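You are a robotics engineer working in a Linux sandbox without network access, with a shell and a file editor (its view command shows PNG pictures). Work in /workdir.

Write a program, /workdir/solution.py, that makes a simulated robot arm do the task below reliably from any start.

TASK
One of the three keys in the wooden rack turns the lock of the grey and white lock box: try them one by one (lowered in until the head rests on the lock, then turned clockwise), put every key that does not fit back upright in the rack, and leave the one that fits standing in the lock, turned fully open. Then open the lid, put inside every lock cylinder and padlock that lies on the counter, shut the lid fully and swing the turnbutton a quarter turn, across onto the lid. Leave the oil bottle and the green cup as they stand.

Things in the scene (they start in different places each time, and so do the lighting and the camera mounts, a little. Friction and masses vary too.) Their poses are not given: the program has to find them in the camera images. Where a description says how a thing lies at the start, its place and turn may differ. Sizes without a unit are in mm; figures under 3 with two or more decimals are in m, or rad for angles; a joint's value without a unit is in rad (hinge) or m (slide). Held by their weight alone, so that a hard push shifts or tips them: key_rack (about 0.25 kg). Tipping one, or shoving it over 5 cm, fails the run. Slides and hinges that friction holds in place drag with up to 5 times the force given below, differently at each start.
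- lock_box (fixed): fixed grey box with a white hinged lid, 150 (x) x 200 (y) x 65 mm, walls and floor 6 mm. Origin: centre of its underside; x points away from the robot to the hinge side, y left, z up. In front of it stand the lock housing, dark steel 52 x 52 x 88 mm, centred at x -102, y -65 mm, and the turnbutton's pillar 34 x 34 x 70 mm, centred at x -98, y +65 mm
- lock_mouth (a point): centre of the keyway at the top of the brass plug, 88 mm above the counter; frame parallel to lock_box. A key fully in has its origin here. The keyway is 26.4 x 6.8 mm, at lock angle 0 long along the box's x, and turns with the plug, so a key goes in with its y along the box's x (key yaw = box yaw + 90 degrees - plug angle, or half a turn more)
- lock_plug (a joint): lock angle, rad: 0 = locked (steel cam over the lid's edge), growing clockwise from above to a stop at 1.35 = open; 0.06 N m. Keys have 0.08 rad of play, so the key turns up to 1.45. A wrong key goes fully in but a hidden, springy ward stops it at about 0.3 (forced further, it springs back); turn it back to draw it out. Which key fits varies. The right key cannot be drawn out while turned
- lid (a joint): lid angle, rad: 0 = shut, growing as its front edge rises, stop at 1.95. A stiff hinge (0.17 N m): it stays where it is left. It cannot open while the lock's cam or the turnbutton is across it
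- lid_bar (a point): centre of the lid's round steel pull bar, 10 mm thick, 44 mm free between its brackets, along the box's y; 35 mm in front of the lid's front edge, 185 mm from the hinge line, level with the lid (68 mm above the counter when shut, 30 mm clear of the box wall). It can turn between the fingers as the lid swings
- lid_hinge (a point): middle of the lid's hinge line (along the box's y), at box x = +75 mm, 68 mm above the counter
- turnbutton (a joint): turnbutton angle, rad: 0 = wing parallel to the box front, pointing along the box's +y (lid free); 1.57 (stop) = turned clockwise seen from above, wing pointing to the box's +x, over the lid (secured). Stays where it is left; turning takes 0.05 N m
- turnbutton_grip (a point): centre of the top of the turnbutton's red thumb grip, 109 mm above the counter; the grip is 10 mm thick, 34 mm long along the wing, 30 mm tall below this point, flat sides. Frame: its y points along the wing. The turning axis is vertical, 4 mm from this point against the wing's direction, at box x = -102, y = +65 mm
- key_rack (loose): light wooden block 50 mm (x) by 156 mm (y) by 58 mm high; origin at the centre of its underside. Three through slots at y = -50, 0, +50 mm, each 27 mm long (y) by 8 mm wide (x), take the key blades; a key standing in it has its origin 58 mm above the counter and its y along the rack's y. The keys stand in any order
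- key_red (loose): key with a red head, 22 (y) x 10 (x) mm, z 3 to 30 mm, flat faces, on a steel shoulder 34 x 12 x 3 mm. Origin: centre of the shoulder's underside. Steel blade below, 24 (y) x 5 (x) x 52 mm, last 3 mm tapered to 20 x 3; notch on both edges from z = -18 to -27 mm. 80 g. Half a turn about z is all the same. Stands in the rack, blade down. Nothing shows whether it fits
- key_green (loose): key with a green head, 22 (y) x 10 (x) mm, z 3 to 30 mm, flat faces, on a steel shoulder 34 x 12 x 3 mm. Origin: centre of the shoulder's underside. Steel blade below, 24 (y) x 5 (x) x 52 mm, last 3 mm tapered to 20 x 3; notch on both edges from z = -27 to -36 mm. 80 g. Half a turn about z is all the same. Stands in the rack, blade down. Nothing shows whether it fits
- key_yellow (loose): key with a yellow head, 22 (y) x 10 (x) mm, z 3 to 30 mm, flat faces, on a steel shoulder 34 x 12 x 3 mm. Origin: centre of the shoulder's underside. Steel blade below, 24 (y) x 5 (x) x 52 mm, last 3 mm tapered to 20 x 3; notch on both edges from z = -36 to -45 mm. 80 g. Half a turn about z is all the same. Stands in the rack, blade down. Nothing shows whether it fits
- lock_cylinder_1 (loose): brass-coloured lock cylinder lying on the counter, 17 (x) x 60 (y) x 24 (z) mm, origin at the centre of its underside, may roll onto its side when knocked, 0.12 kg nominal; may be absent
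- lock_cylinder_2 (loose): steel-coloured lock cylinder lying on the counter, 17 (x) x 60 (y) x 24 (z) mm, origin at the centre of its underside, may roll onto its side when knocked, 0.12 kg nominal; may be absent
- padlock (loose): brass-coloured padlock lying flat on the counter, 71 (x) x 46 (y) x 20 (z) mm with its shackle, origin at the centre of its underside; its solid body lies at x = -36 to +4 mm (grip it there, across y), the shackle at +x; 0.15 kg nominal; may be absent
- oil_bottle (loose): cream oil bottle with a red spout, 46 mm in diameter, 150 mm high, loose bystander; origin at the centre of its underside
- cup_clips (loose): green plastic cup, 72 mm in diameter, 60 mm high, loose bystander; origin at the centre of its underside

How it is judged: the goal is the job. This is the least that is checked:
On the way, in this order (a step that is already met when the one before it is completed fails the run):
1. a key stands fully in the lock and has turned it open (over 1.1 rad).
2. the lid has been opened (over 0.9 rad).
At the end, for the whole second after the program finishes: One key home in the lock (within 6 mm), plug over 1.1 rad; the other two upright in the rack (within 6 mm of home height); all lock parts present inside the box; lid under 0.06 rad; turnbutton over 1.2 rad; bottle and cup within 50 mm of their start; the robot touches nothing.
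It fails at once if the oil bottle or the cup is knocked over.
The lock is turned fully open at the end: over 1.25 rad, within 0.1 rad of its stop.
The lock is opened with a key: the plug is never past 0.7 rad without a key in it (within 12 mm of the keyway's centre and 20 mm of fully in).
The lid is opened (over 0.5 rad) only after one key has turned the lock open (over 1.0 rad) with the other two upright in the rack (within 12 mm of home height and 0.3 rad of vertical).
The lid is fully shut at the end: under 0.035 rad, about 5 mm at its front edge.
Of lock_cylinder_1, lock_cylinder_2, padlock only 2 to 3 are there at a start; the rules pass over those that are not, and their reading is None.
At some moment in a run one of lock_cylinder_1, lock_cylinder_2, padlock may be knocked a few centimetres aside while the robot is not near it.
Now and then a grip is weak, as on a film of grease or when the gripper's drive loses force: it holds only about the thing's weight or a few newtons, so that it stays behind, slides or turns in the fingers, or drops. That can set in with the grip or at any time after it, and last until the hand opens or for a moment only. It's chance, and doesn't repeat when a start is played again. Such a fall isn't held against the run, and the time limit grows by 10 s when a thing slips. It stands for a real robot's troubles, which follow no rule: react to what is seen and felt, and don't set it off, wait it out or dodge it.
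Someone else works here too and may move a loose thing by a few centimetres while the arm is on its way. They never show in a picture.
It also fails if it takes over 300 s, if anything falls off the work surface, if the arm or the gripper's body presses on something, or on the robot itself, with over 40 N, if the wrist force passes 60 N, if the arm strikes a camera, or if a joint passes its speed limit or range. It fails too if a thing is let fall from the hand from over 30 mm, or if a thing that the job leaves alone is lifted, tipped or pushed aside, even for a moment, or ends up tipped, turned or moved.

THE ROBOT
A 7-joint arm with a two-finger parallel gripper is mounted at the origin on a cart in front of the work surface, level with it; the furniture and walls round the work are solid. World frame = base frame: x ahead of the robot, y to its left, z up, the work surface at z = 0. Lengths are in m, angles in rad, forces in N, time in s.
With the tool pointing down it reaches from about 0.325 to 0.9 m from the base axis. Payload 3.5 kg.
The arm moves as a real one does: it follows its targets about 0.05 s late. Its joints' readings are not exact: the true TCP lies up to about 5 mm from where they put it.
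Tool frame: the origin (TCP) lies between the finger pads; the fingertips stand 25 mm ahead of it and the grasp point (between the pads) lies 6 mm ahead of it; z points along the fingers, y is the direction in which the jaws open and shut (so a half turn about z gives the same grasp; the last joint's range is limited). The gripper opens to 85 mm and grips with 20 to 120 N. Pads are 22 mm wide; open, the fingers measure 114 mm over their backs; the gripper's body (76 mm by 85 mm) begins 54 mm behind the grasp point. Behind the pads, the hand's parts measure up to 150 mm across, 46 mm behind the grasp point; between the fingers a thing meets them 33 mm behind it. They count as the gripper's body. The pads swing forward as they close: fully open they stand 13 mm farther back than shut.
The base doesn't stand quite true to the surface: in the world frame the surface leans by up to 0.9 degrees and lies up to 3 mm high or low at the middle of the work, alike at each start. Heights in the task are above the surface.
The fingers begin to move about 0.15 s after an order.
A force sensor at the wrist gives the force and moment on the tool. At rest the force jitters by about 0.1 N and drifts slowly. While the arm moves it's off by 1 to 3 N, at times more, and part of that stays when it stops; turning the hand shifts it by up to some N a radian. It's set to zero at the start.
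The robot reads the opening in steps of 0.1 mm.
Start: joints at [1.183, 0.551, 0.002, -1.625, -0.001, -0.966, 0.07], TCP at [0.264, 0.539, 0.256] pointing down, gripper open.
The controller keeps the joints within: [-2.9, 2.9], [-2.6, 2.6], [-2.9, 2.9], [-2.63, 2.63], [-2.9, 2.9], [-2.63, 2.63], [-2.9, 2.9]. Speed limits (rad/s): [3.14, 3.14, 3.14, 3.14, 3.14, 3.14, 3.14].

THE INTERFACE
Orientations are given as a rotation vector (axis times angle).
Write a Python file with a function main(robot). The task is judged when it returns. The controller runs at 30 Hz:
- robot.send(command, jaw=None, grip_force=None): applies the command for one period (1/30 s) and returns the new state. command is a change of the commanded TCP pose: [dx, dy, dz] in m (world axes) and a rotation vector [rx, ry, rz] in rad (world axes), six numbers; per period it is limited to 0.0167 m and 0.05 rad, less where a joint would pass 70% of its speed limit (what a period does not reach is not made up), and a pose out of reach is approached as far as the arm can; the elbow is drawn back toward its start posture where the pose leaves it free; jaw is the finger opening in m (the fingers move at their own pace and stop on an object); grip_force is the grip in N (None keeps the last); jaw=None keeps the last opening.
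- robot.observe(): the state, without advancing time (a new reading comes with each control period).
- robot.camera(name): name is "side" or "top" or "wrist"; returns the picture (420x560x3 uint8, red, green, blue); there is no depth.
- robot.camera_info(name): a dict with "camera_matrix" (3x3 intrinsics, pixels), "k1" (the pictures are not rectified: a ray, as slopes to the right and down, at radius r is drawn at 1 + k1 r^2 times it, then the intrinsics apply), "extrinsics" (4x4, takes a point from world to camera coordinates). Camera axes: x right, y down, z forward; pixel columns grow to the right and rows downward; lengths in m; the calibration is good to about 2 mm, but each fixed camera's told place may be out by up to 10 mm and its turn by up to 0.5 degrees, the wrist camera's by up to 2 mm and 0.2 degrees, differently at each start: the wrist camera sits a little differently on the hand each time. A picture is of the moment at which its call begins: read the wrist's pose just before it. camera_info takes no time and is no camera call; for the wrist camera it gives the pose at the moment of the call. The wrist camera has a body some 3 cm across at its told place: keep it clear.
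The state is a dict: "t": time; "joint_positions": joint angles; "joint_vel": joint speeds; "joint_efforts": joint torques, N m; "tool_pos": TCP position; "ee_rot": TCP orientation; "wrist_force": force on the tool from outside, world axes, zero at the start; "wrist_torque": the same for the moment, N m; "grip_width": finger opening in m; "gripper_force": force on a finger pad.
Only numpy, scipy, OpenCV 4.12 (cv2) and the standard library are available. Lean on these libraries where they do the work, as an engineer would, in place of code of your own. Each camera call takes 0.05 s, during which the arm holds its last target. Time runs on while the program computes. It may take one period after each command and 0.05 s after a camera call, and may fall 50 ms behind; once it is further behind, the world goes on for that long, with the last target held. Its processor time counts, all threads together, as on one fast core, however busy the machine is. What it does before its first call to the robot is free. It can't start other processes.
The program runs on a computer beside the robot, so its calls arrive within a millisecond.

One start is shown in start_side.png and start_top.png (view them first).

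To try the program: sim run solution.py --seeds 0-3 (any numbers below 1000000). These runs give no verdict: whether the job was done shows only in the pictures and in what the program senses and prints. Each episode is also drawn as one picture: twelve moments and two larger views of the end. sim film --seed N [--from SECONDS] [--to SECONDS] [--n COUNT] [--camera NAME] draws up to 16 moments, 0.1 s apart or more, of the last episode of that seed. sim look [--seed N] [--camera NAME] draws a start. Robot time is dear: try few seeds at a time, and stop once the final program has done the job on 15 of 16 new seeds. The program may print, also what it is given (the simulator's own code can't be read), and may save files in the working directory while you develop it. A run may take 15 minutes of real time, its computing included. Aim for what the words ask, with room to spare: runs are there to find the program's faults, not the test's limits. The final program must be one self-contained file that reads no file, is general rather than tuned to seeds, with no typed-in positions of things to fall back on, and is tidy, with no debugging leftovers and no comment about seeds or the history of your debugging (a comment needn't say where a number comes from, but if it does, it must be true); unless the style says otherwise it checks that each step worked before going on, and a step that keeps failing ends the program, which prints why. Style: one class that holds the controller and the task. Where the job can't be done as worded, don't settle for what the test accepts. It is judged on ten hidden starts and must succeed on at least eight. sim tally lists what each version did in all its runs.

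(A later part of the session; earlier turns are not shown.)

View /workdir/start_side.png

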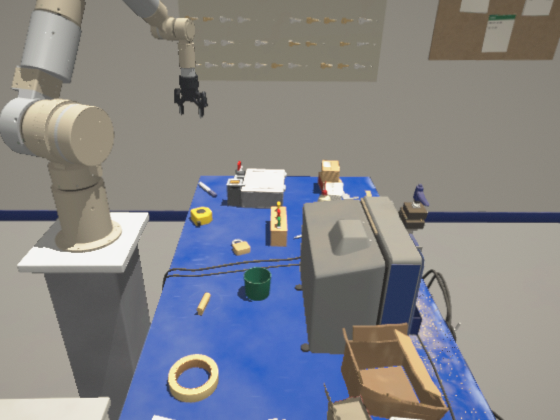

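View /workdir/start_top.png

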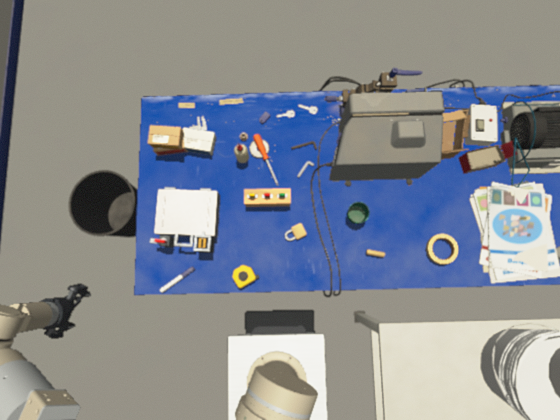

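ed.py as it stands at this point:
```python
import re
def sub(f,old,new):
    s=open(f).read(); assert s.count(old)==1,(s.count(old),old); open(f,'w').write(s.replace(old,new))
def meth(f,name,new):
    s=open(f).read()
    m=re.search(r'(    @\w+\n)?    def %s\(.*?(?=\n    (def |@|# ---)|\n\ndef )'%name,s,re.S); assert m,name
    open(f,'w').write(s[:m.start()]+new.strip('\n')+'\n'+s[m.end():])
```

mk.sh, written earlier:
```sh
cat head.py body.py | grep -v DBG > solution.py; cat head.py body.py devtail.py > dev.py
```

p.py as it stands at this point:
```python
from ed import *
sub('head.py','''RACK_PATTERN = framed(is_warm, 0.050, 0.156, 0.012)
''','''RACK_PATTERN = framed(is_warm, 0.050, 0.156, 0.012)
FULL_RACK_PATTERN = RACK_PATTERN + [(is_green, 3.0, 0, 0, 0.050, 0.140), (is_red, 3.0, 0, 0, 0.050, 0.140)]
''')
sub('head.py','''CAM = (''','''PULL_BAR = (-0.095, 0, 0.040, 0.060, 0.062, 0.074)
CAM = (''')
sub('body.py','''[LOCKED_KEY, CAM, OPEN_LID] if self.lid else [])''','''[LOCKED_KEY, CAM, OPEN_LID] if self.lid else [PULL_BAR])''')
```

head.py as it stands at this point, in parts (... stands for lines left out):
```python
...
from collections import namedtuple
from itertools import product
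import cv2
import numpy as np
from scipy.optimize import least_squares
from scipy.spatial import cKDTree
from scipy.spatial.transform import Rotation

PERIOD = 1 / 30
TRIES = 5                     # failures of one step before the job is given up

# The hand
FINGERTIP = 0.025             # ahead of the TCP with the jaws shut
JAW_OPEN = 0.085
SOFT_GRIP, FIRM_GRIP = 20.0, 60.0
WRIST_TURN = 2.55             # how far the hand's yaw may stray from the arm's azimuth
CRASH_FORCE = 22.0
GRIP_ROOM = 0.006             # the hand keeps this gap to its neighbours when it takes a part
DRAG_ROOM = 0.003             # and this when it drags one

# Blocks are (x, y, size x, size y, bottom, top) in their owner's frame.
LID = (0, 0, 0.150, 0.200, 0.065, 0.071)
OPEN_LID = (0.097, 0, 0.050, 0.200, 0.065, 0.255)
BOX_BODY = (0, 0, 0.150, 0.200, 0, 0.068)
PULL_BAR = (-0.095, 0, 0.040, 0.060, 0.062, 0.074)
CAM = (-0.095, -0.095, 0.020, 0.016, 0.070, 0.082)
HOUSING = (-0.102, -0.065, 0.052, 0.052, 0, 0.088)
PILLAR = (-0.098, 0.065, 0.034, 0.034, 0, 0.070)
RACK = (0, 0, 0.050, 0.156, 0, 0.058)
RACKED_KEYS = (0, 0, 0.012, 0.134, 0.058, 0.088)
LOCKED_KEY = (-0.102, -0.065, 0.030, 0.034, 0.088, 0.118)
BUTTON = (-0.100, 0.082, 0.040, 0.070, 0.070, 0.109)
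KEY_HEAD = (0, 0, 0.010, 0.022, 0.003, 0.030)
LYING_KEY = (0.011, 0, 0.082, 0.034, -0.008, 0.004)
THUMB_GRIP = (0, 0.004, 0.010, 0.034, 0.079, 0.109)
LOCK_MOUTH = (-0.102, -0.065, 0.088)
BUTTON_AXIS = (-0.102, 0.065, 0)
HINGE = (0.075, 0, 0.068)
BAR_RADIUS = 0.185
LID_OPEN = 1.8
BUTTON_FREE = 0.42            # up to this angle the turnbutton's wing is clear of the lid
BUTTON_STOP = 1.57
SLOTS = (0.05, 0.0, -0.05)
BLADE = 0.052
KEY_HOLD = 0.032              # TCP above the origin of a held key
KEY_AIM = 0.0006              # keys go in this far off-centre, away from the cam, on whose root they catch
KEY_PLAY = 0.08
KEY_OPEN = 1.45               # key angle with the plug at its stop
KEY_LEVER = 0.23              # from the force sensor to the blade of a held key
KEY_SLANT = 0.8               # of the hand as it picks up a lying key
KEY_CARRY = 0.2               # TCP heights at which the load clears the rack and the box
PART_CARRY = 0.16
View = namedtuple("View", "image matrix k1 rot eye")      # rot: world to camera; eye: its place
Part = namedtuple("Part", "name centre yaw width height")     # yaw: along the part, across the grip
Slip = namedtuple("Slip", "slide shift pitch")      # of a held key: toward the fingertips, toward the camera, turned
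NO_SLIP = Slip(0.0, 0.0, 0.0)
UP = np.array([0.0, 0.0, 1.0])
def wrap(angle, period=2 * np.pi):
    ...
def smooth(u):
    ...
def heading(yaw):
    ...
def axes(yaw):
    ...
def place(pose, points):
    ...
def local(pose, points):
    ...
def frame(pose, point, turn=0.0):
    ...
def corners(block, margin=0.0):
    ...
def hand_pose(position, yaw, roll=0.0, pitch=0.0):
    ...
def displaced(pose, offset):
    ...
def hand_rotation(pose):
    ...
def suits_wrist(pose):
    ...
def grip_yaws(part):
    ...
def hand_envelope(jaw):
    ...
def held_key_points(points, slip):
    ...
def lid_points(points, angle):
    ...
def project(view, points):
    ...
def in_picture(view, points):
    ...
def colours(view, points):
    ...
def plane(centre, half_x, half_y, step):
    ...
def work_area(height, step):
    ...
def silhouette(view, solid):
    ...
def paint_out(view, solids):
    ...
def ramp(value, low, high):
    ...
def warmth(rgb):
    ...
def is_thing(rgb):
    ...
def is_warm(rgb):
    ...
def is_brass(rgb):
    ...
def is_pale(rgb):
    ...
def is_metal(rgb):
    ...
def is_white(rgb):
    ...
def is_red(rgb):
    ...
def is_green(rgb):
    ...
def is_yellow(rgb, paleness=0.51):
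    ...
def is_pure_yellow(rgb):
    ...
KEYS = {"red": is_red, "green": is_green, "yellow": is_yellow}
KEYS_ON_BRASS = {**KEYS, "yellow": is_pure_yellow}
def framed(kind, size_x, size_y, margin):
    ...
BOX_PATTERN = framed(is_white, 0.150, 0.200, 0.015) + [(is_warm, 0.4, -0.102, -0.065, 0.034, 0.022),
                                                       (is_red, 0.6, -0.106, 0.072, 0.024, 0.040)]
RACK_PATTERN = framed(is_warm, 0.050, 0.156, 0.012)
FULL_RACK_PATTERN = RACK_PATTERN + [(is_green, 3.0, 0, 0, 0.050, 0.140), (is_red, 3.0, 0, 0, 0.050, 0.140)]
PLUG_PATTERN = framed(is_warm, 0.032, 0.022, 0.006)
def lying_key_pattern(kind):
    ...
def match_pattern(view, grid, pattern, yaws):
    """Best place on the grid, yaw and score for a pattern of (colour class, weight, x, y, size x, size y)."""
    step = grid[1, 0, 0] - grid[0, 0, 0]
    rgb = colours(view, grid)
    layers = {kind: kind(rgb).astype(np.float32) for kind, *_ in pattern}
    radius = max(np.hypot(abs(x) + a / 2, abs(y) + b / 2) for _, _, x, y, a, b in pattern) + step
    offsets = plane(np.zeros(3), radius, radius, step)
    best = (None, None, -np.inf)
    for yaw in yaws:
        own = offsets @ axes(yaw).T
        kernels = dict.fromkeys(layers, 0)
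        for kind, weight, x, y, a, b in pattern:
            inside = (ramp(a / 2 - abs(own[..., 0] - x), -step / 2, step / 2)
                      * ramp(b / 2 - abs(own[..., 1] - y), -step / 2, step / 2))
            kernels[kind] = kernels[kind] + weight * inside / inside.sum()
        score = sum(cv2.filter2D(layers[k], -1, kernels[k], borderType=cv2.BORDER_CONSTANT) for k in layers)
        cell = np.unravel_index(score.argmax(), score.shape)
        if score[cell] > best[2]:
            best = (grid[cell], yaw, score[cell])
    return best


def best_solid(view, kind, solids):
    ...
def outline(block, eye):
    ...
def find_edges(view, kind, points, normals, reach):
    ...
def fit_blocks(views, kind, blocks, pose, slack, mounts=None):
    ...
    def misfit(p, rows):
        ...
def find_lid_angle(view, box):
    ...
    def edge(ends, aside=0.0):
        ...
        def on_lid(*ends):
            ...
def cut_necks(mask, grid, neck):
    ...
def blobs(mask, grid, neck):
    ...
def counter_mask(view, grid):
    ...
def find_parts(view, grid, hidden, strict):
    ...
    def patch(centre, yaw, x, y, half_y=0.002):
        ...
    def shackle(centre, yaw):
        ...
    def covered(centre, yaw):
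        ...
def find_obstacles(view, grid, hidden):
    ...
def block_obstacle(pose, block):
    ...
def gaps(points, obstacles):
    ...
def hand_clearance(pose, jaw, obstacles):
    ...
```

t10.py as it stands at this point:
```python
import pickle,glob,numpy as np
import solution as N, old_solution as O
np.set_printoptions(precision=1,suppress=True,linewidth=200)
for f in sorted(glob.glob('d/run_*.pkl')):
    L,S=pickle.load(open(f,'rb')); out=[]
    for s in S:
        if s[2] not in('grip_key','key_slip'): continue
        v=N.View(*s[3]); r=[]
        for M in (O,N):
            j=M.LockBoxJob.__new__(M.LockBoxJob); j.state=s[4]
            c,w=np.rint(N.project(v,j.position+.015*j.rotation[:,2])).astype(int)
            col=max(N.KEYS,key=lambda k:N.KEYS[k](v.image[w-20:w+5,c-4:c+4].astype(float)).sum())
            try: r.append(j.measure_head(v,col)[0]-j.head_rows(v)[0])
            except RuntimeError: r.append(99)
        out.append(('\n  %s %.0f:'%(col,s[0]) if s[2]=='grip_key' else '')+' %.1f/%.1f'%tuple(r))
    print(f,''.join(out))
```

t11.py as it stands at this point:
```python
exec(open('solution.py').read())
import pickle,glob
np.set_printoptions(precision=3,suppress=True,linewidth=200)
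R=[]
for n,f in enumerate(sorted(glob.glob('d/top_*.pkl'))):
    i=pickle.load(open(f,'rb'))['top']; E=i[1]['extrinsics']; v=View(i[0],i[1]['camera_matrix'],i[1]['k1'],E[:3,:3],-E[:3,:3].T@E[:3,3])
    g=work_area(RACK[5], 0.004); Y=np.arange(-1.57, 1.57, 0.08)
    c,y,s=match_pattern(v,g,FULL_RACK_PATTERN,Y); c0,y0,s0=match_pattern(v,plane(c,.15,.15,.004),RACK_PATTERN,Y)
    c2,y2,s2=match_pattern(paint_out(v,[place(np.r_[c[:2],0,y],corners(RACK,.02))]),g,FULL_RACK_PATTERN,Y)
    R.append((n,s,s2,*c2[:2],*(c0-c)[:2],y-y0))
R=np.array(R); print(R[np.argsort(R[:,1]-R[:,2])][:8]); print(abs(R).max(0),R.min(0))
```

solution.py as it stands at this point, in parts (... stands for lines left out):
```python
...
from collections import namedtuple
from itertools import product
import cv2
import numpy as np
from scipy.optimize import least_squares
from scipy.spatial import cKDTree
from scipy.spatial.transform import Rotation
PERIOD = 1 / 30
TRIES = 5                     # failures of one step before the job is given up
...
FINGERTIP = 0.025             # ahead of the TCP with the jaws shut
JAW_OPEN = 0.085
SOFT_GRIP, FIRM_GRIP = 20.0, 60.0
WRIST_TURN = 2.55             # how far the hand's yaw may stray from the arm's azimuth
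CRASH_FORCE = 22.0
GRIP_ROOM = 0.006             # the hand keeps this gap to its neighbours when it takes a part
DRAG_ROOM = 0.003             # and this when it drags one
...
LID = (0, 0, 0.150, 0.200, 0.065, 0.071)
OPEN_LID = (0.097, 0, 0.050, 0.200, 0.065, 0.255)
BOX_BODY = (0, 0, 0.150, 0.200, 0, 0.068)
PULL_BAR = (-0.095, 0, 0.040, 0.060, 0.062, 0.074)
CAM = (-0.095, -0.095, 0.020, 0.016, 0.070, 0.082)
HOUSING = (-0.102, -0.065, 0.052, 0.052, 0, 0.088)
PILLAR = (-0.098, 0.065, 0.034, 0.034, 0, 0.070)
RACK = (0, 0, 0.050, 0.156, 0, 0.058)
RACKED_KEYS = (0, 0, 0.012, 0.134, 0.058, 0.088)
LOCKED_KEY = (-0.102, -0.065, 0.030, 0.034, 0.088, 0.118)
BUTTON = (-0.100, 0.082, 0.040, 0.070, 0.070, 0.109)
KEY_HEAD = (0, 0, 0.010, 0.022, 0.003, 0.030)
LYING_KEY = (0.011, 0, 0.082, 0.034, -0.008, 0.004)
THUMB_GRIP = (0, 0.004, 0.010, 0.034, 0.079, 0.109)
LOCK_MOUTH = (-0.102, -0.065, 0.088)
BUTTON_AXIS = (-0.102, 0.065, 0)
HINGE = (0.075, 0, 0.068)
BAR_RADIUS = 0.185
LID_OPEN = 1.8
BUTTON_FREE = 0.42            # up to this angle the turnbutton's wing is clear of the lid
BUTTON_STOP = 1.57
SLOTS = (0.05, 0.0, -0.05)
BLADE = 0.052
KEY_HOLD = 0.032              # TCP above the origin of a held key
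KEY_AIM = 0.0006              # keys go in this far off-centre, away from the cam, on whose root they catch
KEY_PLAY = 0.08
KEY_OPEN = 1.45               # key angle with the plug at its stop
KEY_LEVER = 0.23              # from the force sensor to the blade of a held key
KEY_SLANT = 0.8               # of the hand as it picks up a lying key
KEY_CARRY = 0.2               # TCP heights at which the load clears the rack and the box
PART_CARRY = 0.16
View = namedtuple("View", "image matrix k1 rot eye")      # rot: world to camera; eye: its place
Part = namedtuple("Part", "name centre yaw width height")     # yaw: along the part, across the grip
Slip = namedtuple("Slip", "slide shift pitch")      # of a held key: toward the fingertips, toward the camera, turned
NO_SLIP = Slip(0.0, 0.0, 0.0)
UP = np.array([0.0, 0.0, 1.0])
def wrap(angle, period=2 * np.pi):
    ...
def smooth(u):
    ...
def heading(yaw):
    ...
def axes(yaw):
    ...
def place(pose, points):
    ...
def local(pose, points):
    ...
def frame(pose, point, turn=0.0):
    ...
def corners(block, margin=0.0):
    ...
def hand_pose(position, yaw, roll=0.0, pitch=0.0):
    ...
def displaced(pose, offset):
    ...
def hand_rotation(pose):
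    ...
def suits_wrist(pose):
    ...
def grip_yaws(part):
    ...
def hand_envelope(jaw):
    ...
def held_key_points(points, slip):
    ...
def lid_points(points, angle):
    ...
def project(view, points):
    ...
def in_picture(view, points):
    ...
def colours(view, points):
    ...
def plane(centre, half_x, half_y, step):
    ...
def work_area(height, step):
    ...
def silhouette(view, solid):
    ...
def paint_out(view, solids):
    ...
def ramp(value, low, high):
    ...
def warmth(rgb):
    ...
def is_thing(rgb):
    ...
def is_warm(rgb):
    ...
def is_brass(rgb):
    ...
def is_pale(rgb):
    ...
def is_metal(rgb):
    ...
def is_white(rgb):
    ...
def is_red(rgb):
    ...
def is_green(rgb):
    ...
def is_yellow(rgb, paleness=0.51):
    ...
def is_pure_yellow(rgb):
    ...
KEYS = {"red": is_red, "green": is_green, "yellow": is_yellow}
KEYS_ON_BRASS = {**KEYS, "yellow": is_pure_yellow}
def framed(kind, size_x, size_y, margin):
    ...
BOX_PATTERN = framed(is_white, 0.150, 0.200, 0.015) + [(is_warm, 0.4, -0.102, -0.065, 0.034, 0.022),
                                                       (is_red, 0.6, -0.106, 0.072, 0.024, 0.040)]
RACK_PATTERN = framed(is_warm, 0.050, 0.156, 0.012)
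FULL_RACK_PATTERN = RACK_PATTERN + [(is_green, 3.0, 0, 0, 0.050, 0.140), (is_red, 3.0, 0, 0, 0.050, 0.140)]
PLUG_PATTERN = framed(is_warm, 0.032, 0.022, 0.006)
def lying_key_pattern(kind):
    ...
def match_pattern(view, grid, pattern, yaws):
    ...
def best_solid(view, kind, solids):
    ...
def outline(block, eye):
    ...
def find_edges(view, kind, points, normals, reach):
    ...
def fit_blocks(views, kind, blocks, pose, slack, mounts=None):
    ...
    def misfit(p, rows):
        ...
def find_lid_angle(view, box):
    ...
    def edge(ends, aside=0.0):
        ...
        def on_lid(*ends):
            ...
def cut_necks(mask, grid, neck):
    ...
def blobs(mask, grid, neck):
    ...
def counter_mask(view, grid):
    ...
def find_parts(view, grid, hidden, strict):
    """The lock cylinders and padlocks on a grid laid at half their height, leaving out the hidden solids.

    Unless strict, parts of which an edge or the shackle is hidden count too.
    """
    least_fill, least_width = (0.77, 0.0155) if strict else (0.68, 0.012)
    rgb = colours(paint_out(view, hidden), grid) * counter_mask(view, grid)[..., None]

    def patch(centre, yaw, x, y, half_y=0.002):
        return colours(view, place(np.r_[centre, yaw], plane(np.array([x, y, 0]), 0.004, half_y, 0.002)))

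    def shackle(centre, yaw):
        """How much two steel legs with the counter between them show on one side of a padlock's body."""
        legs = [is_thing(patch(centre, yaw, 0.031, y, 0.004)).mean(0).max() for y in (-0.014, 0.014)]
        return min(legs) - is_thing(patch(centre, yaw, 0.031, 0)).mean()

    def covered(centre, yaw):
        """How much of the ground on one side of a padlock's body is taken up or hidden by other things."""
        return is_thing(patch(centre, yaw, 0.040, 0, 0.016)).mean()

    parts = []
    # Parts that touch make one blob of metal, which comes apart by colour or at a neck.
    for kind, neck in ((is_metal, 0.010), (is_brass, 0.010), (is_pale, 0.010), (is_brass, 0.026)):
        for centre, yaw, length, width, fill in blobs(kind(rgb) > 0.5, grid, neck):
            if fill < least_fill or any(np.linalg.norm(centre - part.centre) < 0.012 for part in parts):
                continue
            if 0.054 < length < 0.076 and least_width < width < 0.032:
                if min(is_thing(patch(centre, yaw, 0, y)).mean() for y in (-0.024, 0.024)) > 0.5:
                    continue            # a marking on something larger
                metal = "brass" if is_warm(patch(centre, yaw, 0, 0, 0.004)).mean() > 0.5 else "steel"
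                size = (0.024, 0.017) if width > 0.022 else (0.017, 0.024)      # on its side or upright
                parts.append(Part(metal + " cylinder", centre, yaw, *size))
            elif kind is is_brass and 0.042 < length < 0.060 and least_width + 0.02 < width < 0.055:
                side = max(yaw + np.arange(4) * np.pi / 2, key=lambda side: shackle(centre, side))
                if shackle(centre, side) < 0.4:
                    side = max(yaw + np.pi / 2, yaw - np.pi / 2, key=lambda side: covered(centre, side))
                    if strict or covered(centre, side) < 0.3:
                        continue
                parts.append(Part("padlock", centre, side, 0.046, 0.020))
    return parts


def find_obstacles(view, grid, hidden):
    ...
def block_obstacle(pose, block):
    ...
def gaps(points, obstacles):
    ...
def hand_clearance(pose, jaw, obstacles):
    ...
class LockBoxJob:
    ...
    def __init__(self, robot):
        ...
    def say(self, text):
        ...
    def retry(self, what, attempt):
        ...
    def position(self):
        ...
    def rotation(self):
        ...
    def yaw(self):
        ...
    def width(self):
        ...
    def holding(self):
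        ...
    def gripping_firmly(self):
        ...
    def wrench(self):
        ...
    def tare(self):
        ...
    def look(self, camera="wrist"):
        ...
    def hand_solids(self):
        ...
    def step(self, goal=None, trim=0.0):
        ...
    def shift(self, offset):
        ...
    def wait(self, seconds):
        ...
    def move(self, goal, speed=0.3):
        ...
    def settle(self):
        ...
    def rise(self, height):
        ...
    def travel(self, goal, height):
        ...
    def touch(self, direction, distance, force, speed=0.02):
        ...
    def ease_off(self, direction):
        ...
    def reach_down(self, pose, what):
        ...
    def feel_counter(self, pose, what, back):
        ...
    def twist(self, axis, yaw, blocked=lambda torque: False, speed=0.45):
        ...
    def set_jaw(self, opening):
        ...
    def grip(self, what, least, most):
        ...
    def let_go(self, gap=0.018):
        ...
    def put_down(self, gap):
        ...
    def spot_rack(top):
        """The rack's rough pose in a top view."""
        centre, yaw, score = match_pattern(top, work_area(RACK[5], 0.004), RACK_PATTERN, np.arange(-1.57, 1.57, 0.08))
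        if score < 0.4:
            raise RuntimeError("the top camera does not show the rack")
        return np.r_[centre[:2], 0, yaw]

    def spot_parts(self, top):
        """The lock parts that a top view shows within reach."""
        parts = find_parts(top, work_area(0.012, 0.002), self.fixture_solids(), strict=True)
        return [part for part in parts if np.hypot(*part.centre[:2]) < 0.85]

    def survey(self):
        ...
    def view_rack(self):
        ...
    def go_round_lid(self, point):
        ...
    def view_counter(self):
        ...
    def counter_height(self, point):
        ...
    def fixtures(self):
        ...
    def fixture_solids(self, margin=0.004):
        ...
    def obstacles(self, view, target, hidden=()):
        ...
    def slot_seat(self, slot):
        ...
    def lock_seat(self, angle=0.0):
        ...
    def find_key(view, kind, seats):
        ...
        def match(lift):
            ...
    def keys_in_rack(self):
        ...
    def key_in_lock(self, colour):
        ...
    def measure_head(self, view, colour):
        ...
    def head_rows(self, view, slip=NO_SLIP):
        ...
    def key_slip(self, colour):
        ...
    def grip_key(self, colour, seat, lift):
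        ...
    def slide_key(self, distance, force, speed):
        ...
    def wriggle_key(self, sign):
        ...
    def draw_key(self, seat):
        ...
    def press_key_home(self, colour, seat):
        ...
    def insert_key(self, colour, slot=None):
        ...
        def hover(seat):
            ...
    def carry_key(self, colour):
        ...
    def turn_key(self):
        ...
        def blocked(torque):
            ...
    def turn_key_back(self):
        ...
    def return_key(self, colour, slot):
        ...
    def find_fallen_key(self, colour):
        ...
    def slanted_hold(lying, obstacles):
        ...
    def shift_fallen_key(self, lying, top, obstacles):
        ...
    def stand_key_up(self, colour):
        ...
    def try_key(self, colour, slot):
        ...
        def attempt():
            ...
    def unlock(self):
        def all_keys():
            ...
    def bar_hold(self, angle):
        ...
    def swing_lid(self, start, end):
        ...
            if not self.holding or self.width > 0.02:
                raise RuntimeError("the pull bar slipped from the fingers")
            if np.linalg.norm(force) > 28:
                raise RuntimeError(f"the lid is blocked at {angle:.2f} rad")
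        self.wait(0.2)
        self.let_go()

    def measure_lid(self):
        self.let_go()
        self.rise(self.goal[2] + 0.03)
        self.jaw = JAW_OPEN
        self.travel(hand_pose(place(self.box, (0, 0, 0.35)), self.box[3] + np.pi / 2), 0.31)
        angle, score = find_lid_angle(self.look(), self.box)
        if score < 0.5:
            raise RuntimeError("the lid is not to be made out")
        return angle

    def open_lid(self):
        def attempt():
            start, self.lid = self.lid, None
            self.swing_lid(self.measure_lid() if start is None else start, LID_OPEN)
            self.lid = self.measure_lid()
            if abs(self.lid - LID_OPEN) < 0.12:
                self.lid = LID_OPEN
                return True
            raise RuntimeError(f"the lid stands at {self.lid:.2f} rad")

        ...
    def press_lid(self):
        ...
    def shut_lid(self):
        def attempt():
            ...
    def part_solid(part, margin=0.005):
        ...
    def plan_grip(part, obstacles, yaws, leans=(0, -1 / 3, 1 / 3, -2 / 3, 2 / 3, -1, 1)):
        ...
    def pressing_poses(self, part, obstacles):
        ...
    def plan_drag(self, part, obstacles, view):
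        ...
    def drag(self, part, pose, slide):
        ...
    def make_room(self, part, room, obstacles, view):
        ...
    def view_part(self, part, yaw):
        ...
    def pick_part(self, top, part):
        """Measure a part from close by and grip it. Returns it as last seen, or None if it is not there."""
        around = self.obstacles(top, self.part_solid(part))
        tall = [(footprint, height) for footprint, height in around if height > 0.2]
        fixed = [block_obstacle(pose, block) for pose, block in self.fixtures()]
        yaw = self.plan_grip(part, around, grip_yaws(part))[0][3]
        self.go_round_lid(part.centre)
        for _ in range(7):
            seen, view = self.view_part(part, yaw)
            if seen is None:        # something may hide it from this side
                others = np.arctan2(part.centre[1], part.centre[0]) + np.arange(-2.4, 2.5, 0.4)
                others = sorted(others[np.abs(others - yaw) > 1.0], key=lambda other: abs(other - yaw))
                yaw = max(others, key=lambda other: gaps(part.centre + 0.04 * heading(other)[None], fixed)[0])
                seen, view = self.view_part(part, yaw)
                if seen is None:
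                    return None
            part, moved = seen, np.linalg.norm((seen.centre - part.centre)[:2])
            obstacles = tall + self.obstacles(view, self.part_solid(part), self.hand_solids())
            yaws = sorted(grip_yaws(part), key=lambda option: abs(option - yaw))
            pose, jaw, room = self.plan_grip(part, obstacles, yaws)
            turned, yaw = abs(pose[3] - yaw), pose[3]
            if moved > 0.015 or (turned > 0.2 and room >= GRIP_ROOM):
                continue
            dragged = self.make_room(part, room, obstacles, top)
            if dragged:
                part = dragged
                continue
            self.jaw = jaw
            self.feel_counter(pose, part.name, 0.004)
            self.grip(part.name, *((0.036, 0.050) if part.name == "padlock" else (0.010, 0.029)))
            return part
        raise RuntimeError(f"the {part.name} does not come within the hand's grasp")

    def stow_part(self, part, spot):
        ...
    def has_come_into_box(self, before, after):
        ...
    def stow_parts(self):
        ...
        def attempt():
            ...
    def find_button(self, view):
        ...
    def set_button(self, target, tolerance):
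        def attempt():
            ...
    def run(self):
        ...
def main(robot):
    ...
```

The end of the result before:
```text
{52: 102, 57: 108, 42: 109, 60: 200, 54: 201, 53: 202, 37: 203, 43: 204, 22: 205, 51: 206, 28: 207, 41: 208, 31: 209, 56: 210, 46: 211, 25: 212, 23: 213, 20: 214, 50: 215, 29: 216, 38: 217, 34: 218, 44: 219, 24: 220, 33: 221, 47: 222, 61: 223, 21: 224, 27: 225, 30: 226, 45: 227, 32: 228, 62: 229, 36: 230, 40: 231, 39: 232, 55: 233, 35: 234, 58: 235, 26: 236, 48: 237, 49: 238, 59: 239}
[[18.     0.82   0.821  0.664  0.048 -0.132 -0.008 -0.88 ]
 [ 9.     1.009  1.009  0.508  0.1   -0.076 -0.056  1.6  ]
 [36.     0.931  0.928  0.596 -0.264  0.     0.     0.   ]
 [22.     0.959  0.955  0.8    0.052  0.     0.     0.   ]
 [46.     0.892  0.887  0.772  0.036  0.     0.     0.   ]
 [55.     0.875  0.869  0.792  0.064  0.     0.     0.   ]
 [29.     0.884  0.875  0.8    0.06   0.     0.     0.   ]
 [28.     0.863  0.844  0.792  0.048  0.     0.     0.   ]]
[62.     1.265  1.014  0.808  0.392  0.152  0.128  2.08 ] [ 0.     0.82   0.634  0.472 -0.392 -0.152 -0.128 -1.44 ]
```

```bash
cd /workdir && cat > p.py <<'EOF'
from ed import *
sub('head.py','''RACK_PATTERN = framed(is_warm, 0.050, 0.156, 0.012)
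FULL_RACK_PATTERN = RACK_PATTERN + [(is_green, 3.0, 0, 0, 0.050, 0.140), (is_red, 3.0, 0, 0, 0.050, 0.140)]
''','''RACK_PATTERN = framed(is_warm, 0.050, 0.156, 0.012) + framed(is_thing, 0.054, 0.160, 0.012)
''')
sub('head.py','''    """Best place on the grid, yaw and score for a pattern of (colour class, weight, x, y, size x, size y)."""
''','''    """Best place within reach, yaw and score for a pattern of (colour class, weight, x, y, size x, size y)."""
''')
sub('head.py','''    best = (None, None, -np.inf)
''','''    best, too_far = (None, None, -np.inf), np.linalg.norm(grid[..., :2], axis=-1) > REACH
''')
sub('head.py','''        cell = np.unravel_index(score.argmax(), score.shape)
''','''        cell = np.unravel_index((score - 9 * too_far).argmax(), score.shape)
''')
sub('head.py','''JAW_OPEN = 0.085
''','''JAW_OPEN = 0.085
REACH = 0.85
''')
sub('body.py','''np.hypot(*part.centre[:2]) < 0.85]''','''np.hypot(*part.centre[:2]) < REACH]''')
sub('body.py','''        if score < 0.4:
            raise RuntimeError("the top camera does not show the rack")''','''        if score < 0.9:
            raise RuntimeError("the top camera does not show the rack")''')
EOF
python3 p.py; sh mk.sh; sed -i 's/FULL_RACK/RACK/g' t11.py; python3 t11.py
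cat > h10.py <<'EOF'
def run(self):
    self.survey(); self.view_rack(); top=self.view_counter()
    for p in list(self.parts.values()):
        az=np.arctan2(p.centre[1],p.centre[0])
        for y in sorted([y for y in grip_yaws(p) if abs(y-az)<2.5]+[az+.1]):
            s,v=self.view_part(p,y); print(p.name,round(y,2),s)
Dev.run=run
EOF
cat dev.py h10.py > e10.py; sim run e10.py --seeds 108,219,233,205,228,203 | grep -v DBG
```

```text
[[21.     1.179  0.844  0.76   0.088  0.     0.     0.   ]
 [28.     1.235  0.803  0.776  0.04   0.     0.     0.   ]
 [18.     1.254  0.791  0.796  0.048  0.     0.     0.   ]
 [56.     1.297  0.825  0.784  0.024  0.     0.     0.   ]
 [34.     1.309  0.815  0.784  0.04   0.     0.     0.   ]
 [52.     1.304  0.799  0.788  0.316  0.     0.     0.   ]
 [24.     1.323  0.816  0.788  0.048  0.     0.     0.   ]
 [13.     1.295  0.784  0.796  0.044  0.     0.     0.   ]]
[62.     1.701  0.904  0.8    0.584  0.     0.     0.   ] [ 0.     1.179  0.742  0.28  -0.584  0.     0.     0.   ]
seed 108: ran (42.48 s, 0.61 s of it while the program computed)
  peaks (forces smoothed over 0.04 s; joint_speed as a share of its limit): {'wrist_N': 2.29, 'joint_speed': 0.46}; upsets: ['lock_cylinder_1 was moved 27 mm at 17.2 s']
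  printed:
    [  8.3 s] the box stands at x 0.562, y 0.320, turned -0.06 rad; on the counter: brass cylinder, steel cylinder, padlock
    brass cylinder -1.7 Part(name='brass cylinder', centre=array([ 0.4682, -0.2886,  0.014 ]), yaw=np.float64(1.4464413263070564), width=0.017, height=0.024)
    brass cylinder -0.41 Part(name='brass cylinder', centre=array([ 0.4679, -0.2896,  0.014 ]), yaw=np.float64(1.4536875795737019), width=0.017, height=0.024)
    brass cylinder 1.45 Part(name='brass cylinder', centre=array([ 0.4682, -0.2913,  0.014 ]), yaw=np.float64(1.4501726563432311), width=0.017, height=0.024)
    steel cylinder -0.98 Part(name='steel cylinder', centre=array([0.485 , 0.1283, 0.0087]), yaw=np.float64(-0.982793660764939), width=0.017, height=0.024)
    steel cylinder 0.36 Part(name='steel cylinder', centre=array([0.4855, 0.126 , 0.0087]), yaw=np.float64(-0.9827937939229935), width=0.017, height=0.024)
    steel cylinder 2.16 None
    padlock -2.3 Part(name='padlock', centre=array([ 0.4599, -0.4197,  0.016 ]), yaw=np.float64(0.8663022675739381), width=0.046, height=0.02)
    padlock -0.64 Part(name='padlock', centre=array([ 0.4619, -0.4195,  0.016 ]), yaw=np.float64(0.8519662716889599), width=0.046, height=0.02)
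    padlock 0.84 None
    d/run_5619.pkl
seed 219: ran (41.22 s, 0.62 s of it while the program computed)
  peaks (forces smoothed over 0.04 s; joint_speed as a share of its limit): {'wrist_N': 2.28, 'joint_speed': 0.5}; upsets: ['padlock knocked at 16.3 s', 'lock_cylinder_1 was moved 19 mm at 17.6 s']
  printed:
    [  8.2 s] the box stands at x 0.554, y 0.322, turned -0.07 rad; on the counter: brass cylinder, steel cylinder, padlock
    brass cylinder -1.72 Part(name='brass cylinder', centre=array([ 0.4843, -0.3209,  0.0175]), yaw=np.float64(1.405647648907603), width=0.017, height=0.024)
    brass cylinder -0.51 Part(name='brass cylinder', centre=array([ 0.4847, -0.3204,  0.0175]), yaw=np.float64(1.4157995856934715), width=0.017, height=0.024)
    brass cylinder 1.42 Part(name='brass cylinder', centre=array([ 0.4846, -0.3226,  0.0175]), yaw=np.float64(1.405647648907603), width=0.017, height=0.024)
    steel cylinder -1.8 Part(name='steel cylinder', centre=array([ 0.4603, -0.4581,  0.0193]), yaw=np.float64(1.3339475792612383), width=0.017, height=0.024)
    steel cylinder -0.68 Part(name='steel cylinder', centre=array([ 0.4607, -0.4581,  0.0193]), yaw=np.float64(1.3352513297728865), width=0.017, height=0.024)
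    steel cylinder 1.34 Part(name='steel cylinder', centre=array([ 0.4606, -0.4595,  0.0193]), yaw=np.float64(1.3352513297728865), width=0.017, height=0.024)
    padlock -1.03 Part(name='padlock', centre=array([ 0.5425, -0.016 ,  0.0134]), yaw=np.float64(2.111215894154245), width=0.046, height=0.02)
    padlock -0.03 Part(name='padlock', centre=array([ 0.5429, -0.0155,  0.0134]), yaw=np.float64(2.111215894154245), width=0.046, height=0.02)
    padlock 2.11 Part(name='padlock', centre=array([ 0.5425, -0.0154,  0.0134]), yaw=np.float64(2.111215894154245), width=0.046, height=0.02)
    d/run_5537.pkl
seed 233: ran (37.49 s, 0.61 s of it while the program computed)
  peaks (forces smoothed over 0.04 s; joint_speed as a share of its limit): {'wrist_N': 1.93, 'joint_speed': 0.5}
  printed:
    [  8.6 s] the box stands at x 0.584, y 0.203, turned 0.01 rad; on the counter: brass cylinder, steel cylinder, padlock
    brass cylinder -0.87 Part(name='brass cylinder', centre=array([ 0.4661, -0.0374,  0.0115]), yaw=np.float64(-0.8621700402475441), width=0.017, height=0.024)
    brass cylinder 0.02 Part(name='brass cylinder', centre=array([ 0.4658, -0.0375,  0.0115]), yaw=np.float64(-0.8685394560476593), width=0.017, height=0.024)
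    brass cylinder 2.27 Part(name='brass cylinder', centre=array([ 0.4678, -0.0394,  0.0115]), yaw=np.float64(-0.8721364545739748), width=0.017, height=0.024)
    steel cylinder -2.7 Part(name='steel cylinder', centre=array([ 0.3922, -0.2744,  0.0152]), yaw=np.float64(0.4543021921909738), width=0.017, height=0.024)
    steel cylinder -0.51 Part(name='steel cylinder', centre=array([ 0.3918, -0.2756,  0.0152]), yaw=np.float64(0.463647557351198), width=0.017, height=0.024)
    steel cylinder 0.44 Part(name='steel cylinder', centre=array([ 0.3922, -0.2754,  0.0152]), yaw=np.float64(0.463647557351198), width=0.017, height=0.024)
    padlock -0.74 Part(name='padlock', centre=array([ 0.4008, -0.4496,  0.0179]), yaw=np.float64(2.7686049586992905), width=0.046, height=0.02)
    padlock -0.36 Part(name='padlock', centre=array([ 0.401 , -0.4495,  0.0179]), yaw=np.float64(2.7744188058065014), width=0.046, height=0.02)
    d/run_5840.pkl
seed 205: ran (27.93 s, 0.6 s of it while the program computed)
  peaks (forces smoothed over 0.04 s; joint_speed as a share of its limit): {'wrist_N': 2.3, 'joint_speed': 0.44}; upsets: ['lock_cylinder_1 knocked at 14.4 s', 'lock_cylinder_1 was moved 21 mm at 17.8 s']
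  printed:
    [  8.2 s] the box stands at x 0.551, y 0.342, turned -0.13 rad; on the counter: brass cylinder, steel cylinder
    brass cylinder -0.61 Part(name='brass cylinder', centre=array([ 0.4619, -0.4226,  0.017 ]), yaw=np.float64(-0.22347659958145008), width=0.017, height=0.024)
    brass cylinder -0.24 Part(name='brass cylinder', centre=array([ 0.4618, -0.4227,  0.017 ]), yaw=np.float64(-0.22471119112854038), width=0.017, height=0.024)
    steel cylinder -1.44 Part(name='steel cylinder', centre=array([ 0.4014, -0.2823,  0.0159]), yaw=np.float64(-1.4410937238053125), width=0.017, height=0.024)
    steel cylinder -0.52 Part(name='steel cylinder', centre=array([ 0.401 , -0.2822,  0.0159]), yaw=np.float64(-1.4410937238053125), width=0.017, height=0.024)
    steel cylinder 1.71 Part(name='steel cylinder', centre=array([ 0.4017, -0.2845,  0.0159]), yaw=np.float64(-1.4382448072292002), width=0.017, height=0.024)
    d/run_5513.pkl
seed 228: ran (42.09 s, 0.59 s of it while the program computed)
  peaks (forces smoothed over 0.04 s; joint_speed as a share of its limit): {'wrist_N': 2.22, 'joint_speed': 0.51}
  printed:
    [  8.5 s] the box stands at x 0.517, y 0.268, turned -0.09 rad; on the counter: steel cylinder, brass cylinder, padlock
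    steel cylinder -1.61 Part(name='steel cylinder', centre=array([ 0.4626, -0.368 ,  0.019 ]), yaw=np.float64(1.5323537379400356), width=0.017, height=0.024)
    steel cylinder -0.6 Part(name='steel cylinder', centre=array([ 0.4631, -0.3676,  0.019 ]), yaw=np.float64(1.5350972141429269), width=0.017, height=0.024)
    steel cylinder 1.53 Part(name='steel cylinder', centre=array([ 0.4631, -0.3691,  0.019 ]), yaw=np.float64(1.5385494428162667), width=0.017, height=0.024)
    brass cylinder -1.43 Part(name='brass cylinder', centre=array([ 0.4258, -0.0175,  0.0133]), yaw=np.float64(-1.405647582328576), width=0.017, height=0.024)
    brass cylinder 0.04 Part(name='brass cylinder', centre=array([ 0.4257, -0.0183,  0.0133]), yaw=np.float64(-1.4121410348564616), width=0.017, height=0.024)
    brass cylinder 1.71 Part(name='brass cylinder', centre=array([ 0.4268, -0.0204,  0.0133]), yaw=np.float64(-1.4094211484351635), width=0.017, height=0.024)
    padlock -1.87 Part(name='padlock', centre=array([ 0.5367, -0.3549,  0.0187]), yaw=np.float64(1.24904575403816), width=0.046, height=0.02)
    padlock -0.5 Part(name='padlock', centre=array([ 0.5377, -0.3539,  0.0187]), yaw=np.float64(1.24904575403816), width=0.046, height=0.02)
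    padlock 1.27 Part(name='padlock', centre=array([ 0.538 , -0.3531,  0.0187]), yaw=np.float64(1.2649174617657324), width=0.046, height=0.02)
    d/run_5170.pkl
seed 203: ran (33.01 s, 0.62 s of it while the program computed)
  peaks (forces smoothed over 0.04 s; joint_speed as a share of its limit): {'wrist_N': 2.12, 'joint_speed': 0.49}; upsets: ['padlock knocked at 15.7 s', 'lock_cylinder_1 was moved 23 mm at 17.8 s']
  printed:
    [  8.4 s] the box stands at x 0.585, y 0.251, turned -0.11 rad; on the counter: brass cylinder, padlock
    brass cylinder -1.7 Part(name='brass cylinder', centre=array([ 0.4101, -0.298 ,  0.0128]), yaw=np.float64(1.4410937654172045), width=0.017, height=0.024)
    brass cylinder -0.56 Part(name='brass cylinder', centre=array([ 0.4101, -0.2979,  0.0128]), yaw=np.float64(1.4410937903843397), width=0.017, height=0.024)
    brass cylinder 1.44 Part(name='brass cylinder', centre=array([ 0.4102, -0.3007,  0.0128]), yaw=np.float64(1.4464413263070564), width=0.017, height=0.024)
    padlock -1.49 Part(name='padlock', centre=array([ 0.4325, -0.4082,  0.0136]), yaw=np.float64(1.6756733415769254), width=0.046, height=0.02)
    padlock -0.61 Part(name='padlock', centre=array([ 0.4339, -0.408 ,  0.0136]), yaw=np.float64(1.6657480065103092), width=0.046, height=0.02)
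    padlock 1.65 Part(name='padlock', centre=array([ 0.4331, -0.4075,  0.0136]), yaw=np.float64(1.661456189255592), width=0.046, height=0.02)
    d/run_5853.pkl
seed 108 drawn, picture: /workdir/pics/film_116_108.png
seed 203 drawn, picture: /workdir/pics/film_116_203.png
seed 205 drawn, picture: /workdir/pics/film_116_205.png
seed 219 drawn, picture: /workdir/pics/film_116_219.png
seed 228 drawn, picture: /workdir/pics/film_116_228.png
seed 233 drawn, picture: /workdir/pics/film_116_233.png
6 run
```

```bash
cd /workdir && cat > t12.py <<'EOF'
exec(open('solution.py').read())
import pickle
def S(r): return pickle.load(open(f'd/run_{r}.pkl','rb'))[1]
a=[s for s in S(5619) if s[2]=='view_part']; b=S(5853)
t=lambda s: cv2.resize(s[3][0][170:275,190:330],None,fx=4,fy=4,interpolation=cv2.INTER_CUBIC)
ims=[a[5][3][0],a[8][3][0],t(b[0]),[s for s in b if s[2]=='view_rack'][0][3][0],t([s for s in b if s[2]=='view_counter'][0]),a[7][3][0]]
cv2.imwrite('m.png',np.vstack([np.hstack(ims[:3]),np.hstack(ims[3:])])[...,::-1]); print(b[0][3][4],b[0][3][1],a[0][3][1])
EOF
python3 t12.py
```

View /workdir/m.png

```text
[ 0.3242157  -0.00923387  1.39692192] [[406.9348295    0.         278.93973883]
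 [  0.         406.9348295  206.18271331]
 [  0.           0.           1.        ]] [[364.57698329   0.         276.48384646]
 [  0.         364.57698329 211.18868873]
 [  0.           0.           1.        ]]
```

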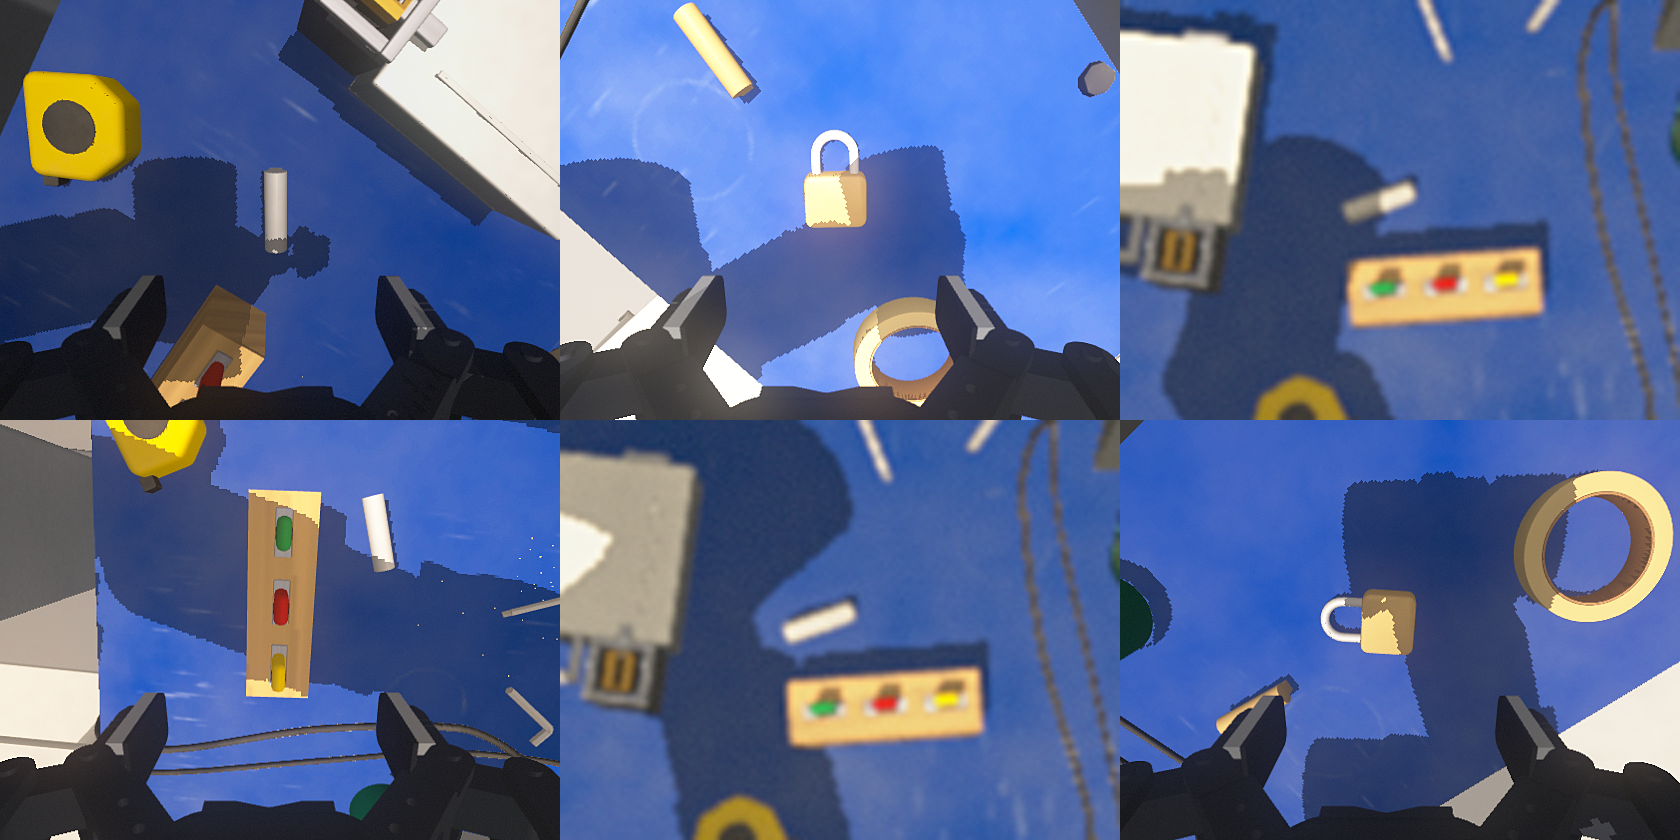

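```bash
cd /workdir && cp solution.py old_solution.py && cat > p.py <<'EOF'
from ed import *
sub('head.py','''    # Parts that touch make one blob of metal, which comes apart by colour or at a neck.
    for kind, neck in ((is_metal, 0.010), (is_brass, 0.010), (is_pale, 0.010), (is_brass, 0.026)):
''','''    # Parts that touch come apart by colour or at a neck; in shade or glare only their shape is left.
    for neck, kind in product((0.010, 0.026), (is_metal, is_brass, is_pale, is_thing)):
''')
sub('head.py','''            elif kind is is_brass and 0.042''','''            elif (kind is is_brass or neck > 0.02) and 0.042''')
sub('head.py','''                    if strict or covered(centre, side) < 0.3:''','''                    if strict or kind is not is_brass or covered(centre, side) < 0.3:''')
sub('head.py','''            elif (kind is is_brass or neck > 0.02) and 0.042 < length < 0.060 and least_width + 0.02 < width < 0.055:
''','''            elif 0.042 < length < 0.060 and least_width + 0.02 < width < 0.055 and (kind is is_brass or neck > 0.02):
''')
sub('body.py','''            if seen is None:        # something may hide it from this side
''','''            hard_to_see = seen is None
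            if hard_to_see:
''')
sub('body.py','''            if moved > 0.015 or (turned > 0.2 and room >= GRIP_ROOM):
''','''            if moved > 0.015 or (turned > 0.2 and room >= GRIP_ROOM and not hard_to_see):
''')
EOF
python3 p.py; sh mk.sh; cat > t13.py <<'EOF'
import pickle,glob,numpy as np,time,cv2
import solution as N, old_solution as O
np.set_printoptions(precision=3,suppress=True,linewidth=200)
def fmt(P): return sorted((p.name[:5],*np.round(p.centre[:2],3).tolist(),round(float(p.yaw),2),p.width) for p in P)
n=0;T=[]
for f in sorted(glob.glob('d/run_*.pkl')):
    L,S=pickle.load(open(f,'rb'))
    for s in S:
        if s[2] not in('view_part','view_counter'): continue
        v=N.View(*s[3]); r=[]
        for M in (O,N):
            j=M.LockBoxJob.__new__(M.LockBoxJob); j.state=s[4]; j.box,j.rack=s[5],s[6]; j.lid=1.8*any(q[2]=='measure_lid' for q in S)
            t=time.process_time()
            if s[2]=='view_counter': r.append(fmt(j.spot_parts(v)))
            else:
                c=np.r_[j.position[:2],j.position[2]-.145]
                r.append(fmt(M.find_parts(v,M.plane(c,.14,.14,.001),j.hand_solids()+j.fixture_solids(.002),False)))
        T.append(time.process_time()-t); n+=1
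        if r[0]!=r[1] or (not r[1] and s[2]=='view_part'): print(f,round(s[0],1),s[2],r[0],'->',r[1])
print(n,np.mean(T))
for n,f in enumerate(sorted(glob.glob('d/top_*.pkl'))):
    i=pickle.load(open(f,'rb'))['top']; E=i[1]['extrinsics']; v=N.View(i[0],i[1]['camera_matrix'],i[1]['k1'],E[:3,:3],-E[:3,:3].T@E[:3,3]); r=[]
    c,y,s=N.match_pattern(v, N.work_area(N.LID[5], 0.005), N.BOX_PATTERN, np.arange(-0.7, 0.71, 0.07))
    box=N.fit_blocks([v],N.is_pale,[N.LID],np.r_[c[:2],0,y],[.01,.01,1e-4,.1])[0]
    for M in (O,N):
        j=M.LockBoxJob.__new__(M.LockBoxJob); j.rack=j.spot_rack(v);  j.box=box; j.lid=0
        r.append(fmt(j.spot_parts(v)))
    if r[0]!=r[1] or len(r[1])<2 or len({p[0] for p in r[1]})<len(r[1]): print(n,r[0],'->',r[1])
EOF
python3 t13.py
```

```text
d/run_5404.pkl 34.9 view_counter [('brass', 0.517, -0.321, -0.6, 0.024), ('padlo', 0.41, -0.386, 1.57, 0.046), ('steel', 0.421, 0.068, 1.11, 0.024), ('steel', 0.492, 0.007, -1.25, 0.024)] -> [('brass', 0.442, -0.609, 0.55, 0.024), ('brass', 0.517, -0.321, -0.6, 0.024), ('padlo', 0.41, -0.386, 1.57, 0.046), ('steel', 0.421, 0.068, 1.11, 0.024), ('steel', 0.492, 0.007, -1.25, 0.024)]
d/run_5404.pkl 56.0 view_counter [('brass', 0.517, -0.321, -0.6, 0.024), ('padlo', 0.41, -0.386, 1.57, 0.046), ('steel', 0.412, -0.043, 1.11, 0.024), ('steel', 0.492, 0.007, -1.25, 0.024)] -> [('brass', 0.442, -0.609, 0.55, 0.024), ('brass', 0.517, -0.321, -0.6, 0.024), ('padlo', 0.41, -0.386, 1.57, 0.046), ('steel', 0.412, -0.043, 1.11, 0.024), ('steel', 0.492, 0.007, -1.25, 0.024)]
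d/run_5513.pkl 22.2 view_part [('steel', 0.401, -0.282, -1.44, 0.017)] -> [('steel', 0.401, -0.282, -1.44, 0.017), ('steel', 0.529, -0.286, -1.57, 0.017)]
d/run_5513.pkl 26.6 view_part [('steel', 0.402, -0.285, -1.44, 0.017)] -> [('steel', 0.402, -0.285, -1.44, 0.017), ('steel', 0.529, -0.28, 1.57, 0.017)]
d/run_5537.pkl 32.2 view_part [('steel', 0.461, -0.46, 1.33, 0.017)] -> [('brass', 0.437, -0.528, -0.45, 0.024), ('steel', 0.461, -0.46, 1.33, 0.017)]
d/run_5556.pkl 16.9 view_counter [('steel', 0.392, -0.37, 1.2, 0.024)] -> [('brass', 0.404, -0.537, 0.28, 0.024), ('steel', 0.392, -0.37, 1.2, 0.024)]
d/run_5556.pkl 19.3 view_part [('padlo', 0.45, 0.067, -0.11, 0.046)] -> [('padlo', 0.45, 0.067, -0.11, 0.046), ('steel', 0.547, -0.08, -1.57, 0.017)]
d/run_5556.pkl 20.3 view_part [('padlo', 0.447, 0.067, -0.14, 0.046)] -> [('padlo', 0.447, 0.067, -0.14, 0.046), ('steel', 0.581, -0.037, -1.57, 0.017)]
d/run_5619.pkl 18.9 view_part [('brass', 0.468, -0.289, 1.45, 0.017)] -> [('brass', 0.468, -0.289, 1.45, 0.017), ('steel', 0.37, -0.402, 0.0, 0.017)]
d/run_5619.pkl 31.0 view_part [] -> [('brass', 0.357, 0.115, -1.16, 0.024), ('steel', 0.488, 0.124, -0.98, 0.017)]
d/run_5619.pkl 41.1 view_part [('brass', 0.426, -0.523, -0.4, 0.024)] -> [('brass', 0.426, -0.523, -0.4, 0.024), ('padlo', 0.462, -0.419, 0.86, 0.046)]
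d/run_5853.pkl 23.6 view_part [('brass', 0.41, -0.301, 1.45, 0.017), ('padlo', 0.433, -0.407, 1.67, 0.046)] -> [('brass', 0.41, -0.301, 1.45, 0.017), ('padlo', 0.433, -0.407, 1.67, 0.046), ('steel', 0.522, -0.197, 0.0, 0.017)]
91 0.05827981338461536
16 [('brass', 0.557, -0.062, -0.95, 0.024), ('padlo', 0.505, -0.292, 3.22, 0.046)] -> [('brass', 0.427, -0.517, 0.07, 0.024), ('brass', 0.557, -0.062, -0.95, 0.024), ('padlo', 0.505, -0.292, 3.22, 0.046)]
18 [('brass', 0.523, -0.286, 1.33, 0.024), ('padlo', 0.462, -0.348, 5.82, 0.046), ('steel', 0.499, -0.023, 0.14, 0.024)] -> [('brass', 0.423, -0.527, 0.13, 0.024), ('brass', 0.523, -0.286, 1.33, 0.024), ('padlo', 0.462, -0.348, 5.82, 0.046), ('steel', 0.499, -0.023, 0.14, 0.024)]
37 [('brass', 0.422, -0.31, 1.45, 0.024), ('padlo', 0.477, -0.391, 1.65, 0.046), ('steel', 0.529, 0.053, -1.19, 0.024)] -> [('brass', 0.422, -0.31, 1.45, 0.024), ('brass', 0.453, -0.586, 0.9, 0.024), ('padlo', 0.477, -0.391, 1.65, 0.046), ('steel', 0.529, 0.053, -1.19, 0.024)]
49 [('brass', 0.428, 0.073, -0.24, 0.024), ('padlo', 0.349, -0.307, 0.08, 0.046), ('steel', 0.351, -0.41, 1.04, 0.024)] -> [('brass', 0.38, -0.533, 0.55, 0.024), ('brass', 0.428, 0.073, -0.24, 0.024), ('padlo', 0.349, -0.307, 0.08, 0.046), ('steel', 0.351, -0.41, 1.04, 0.024)]
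```

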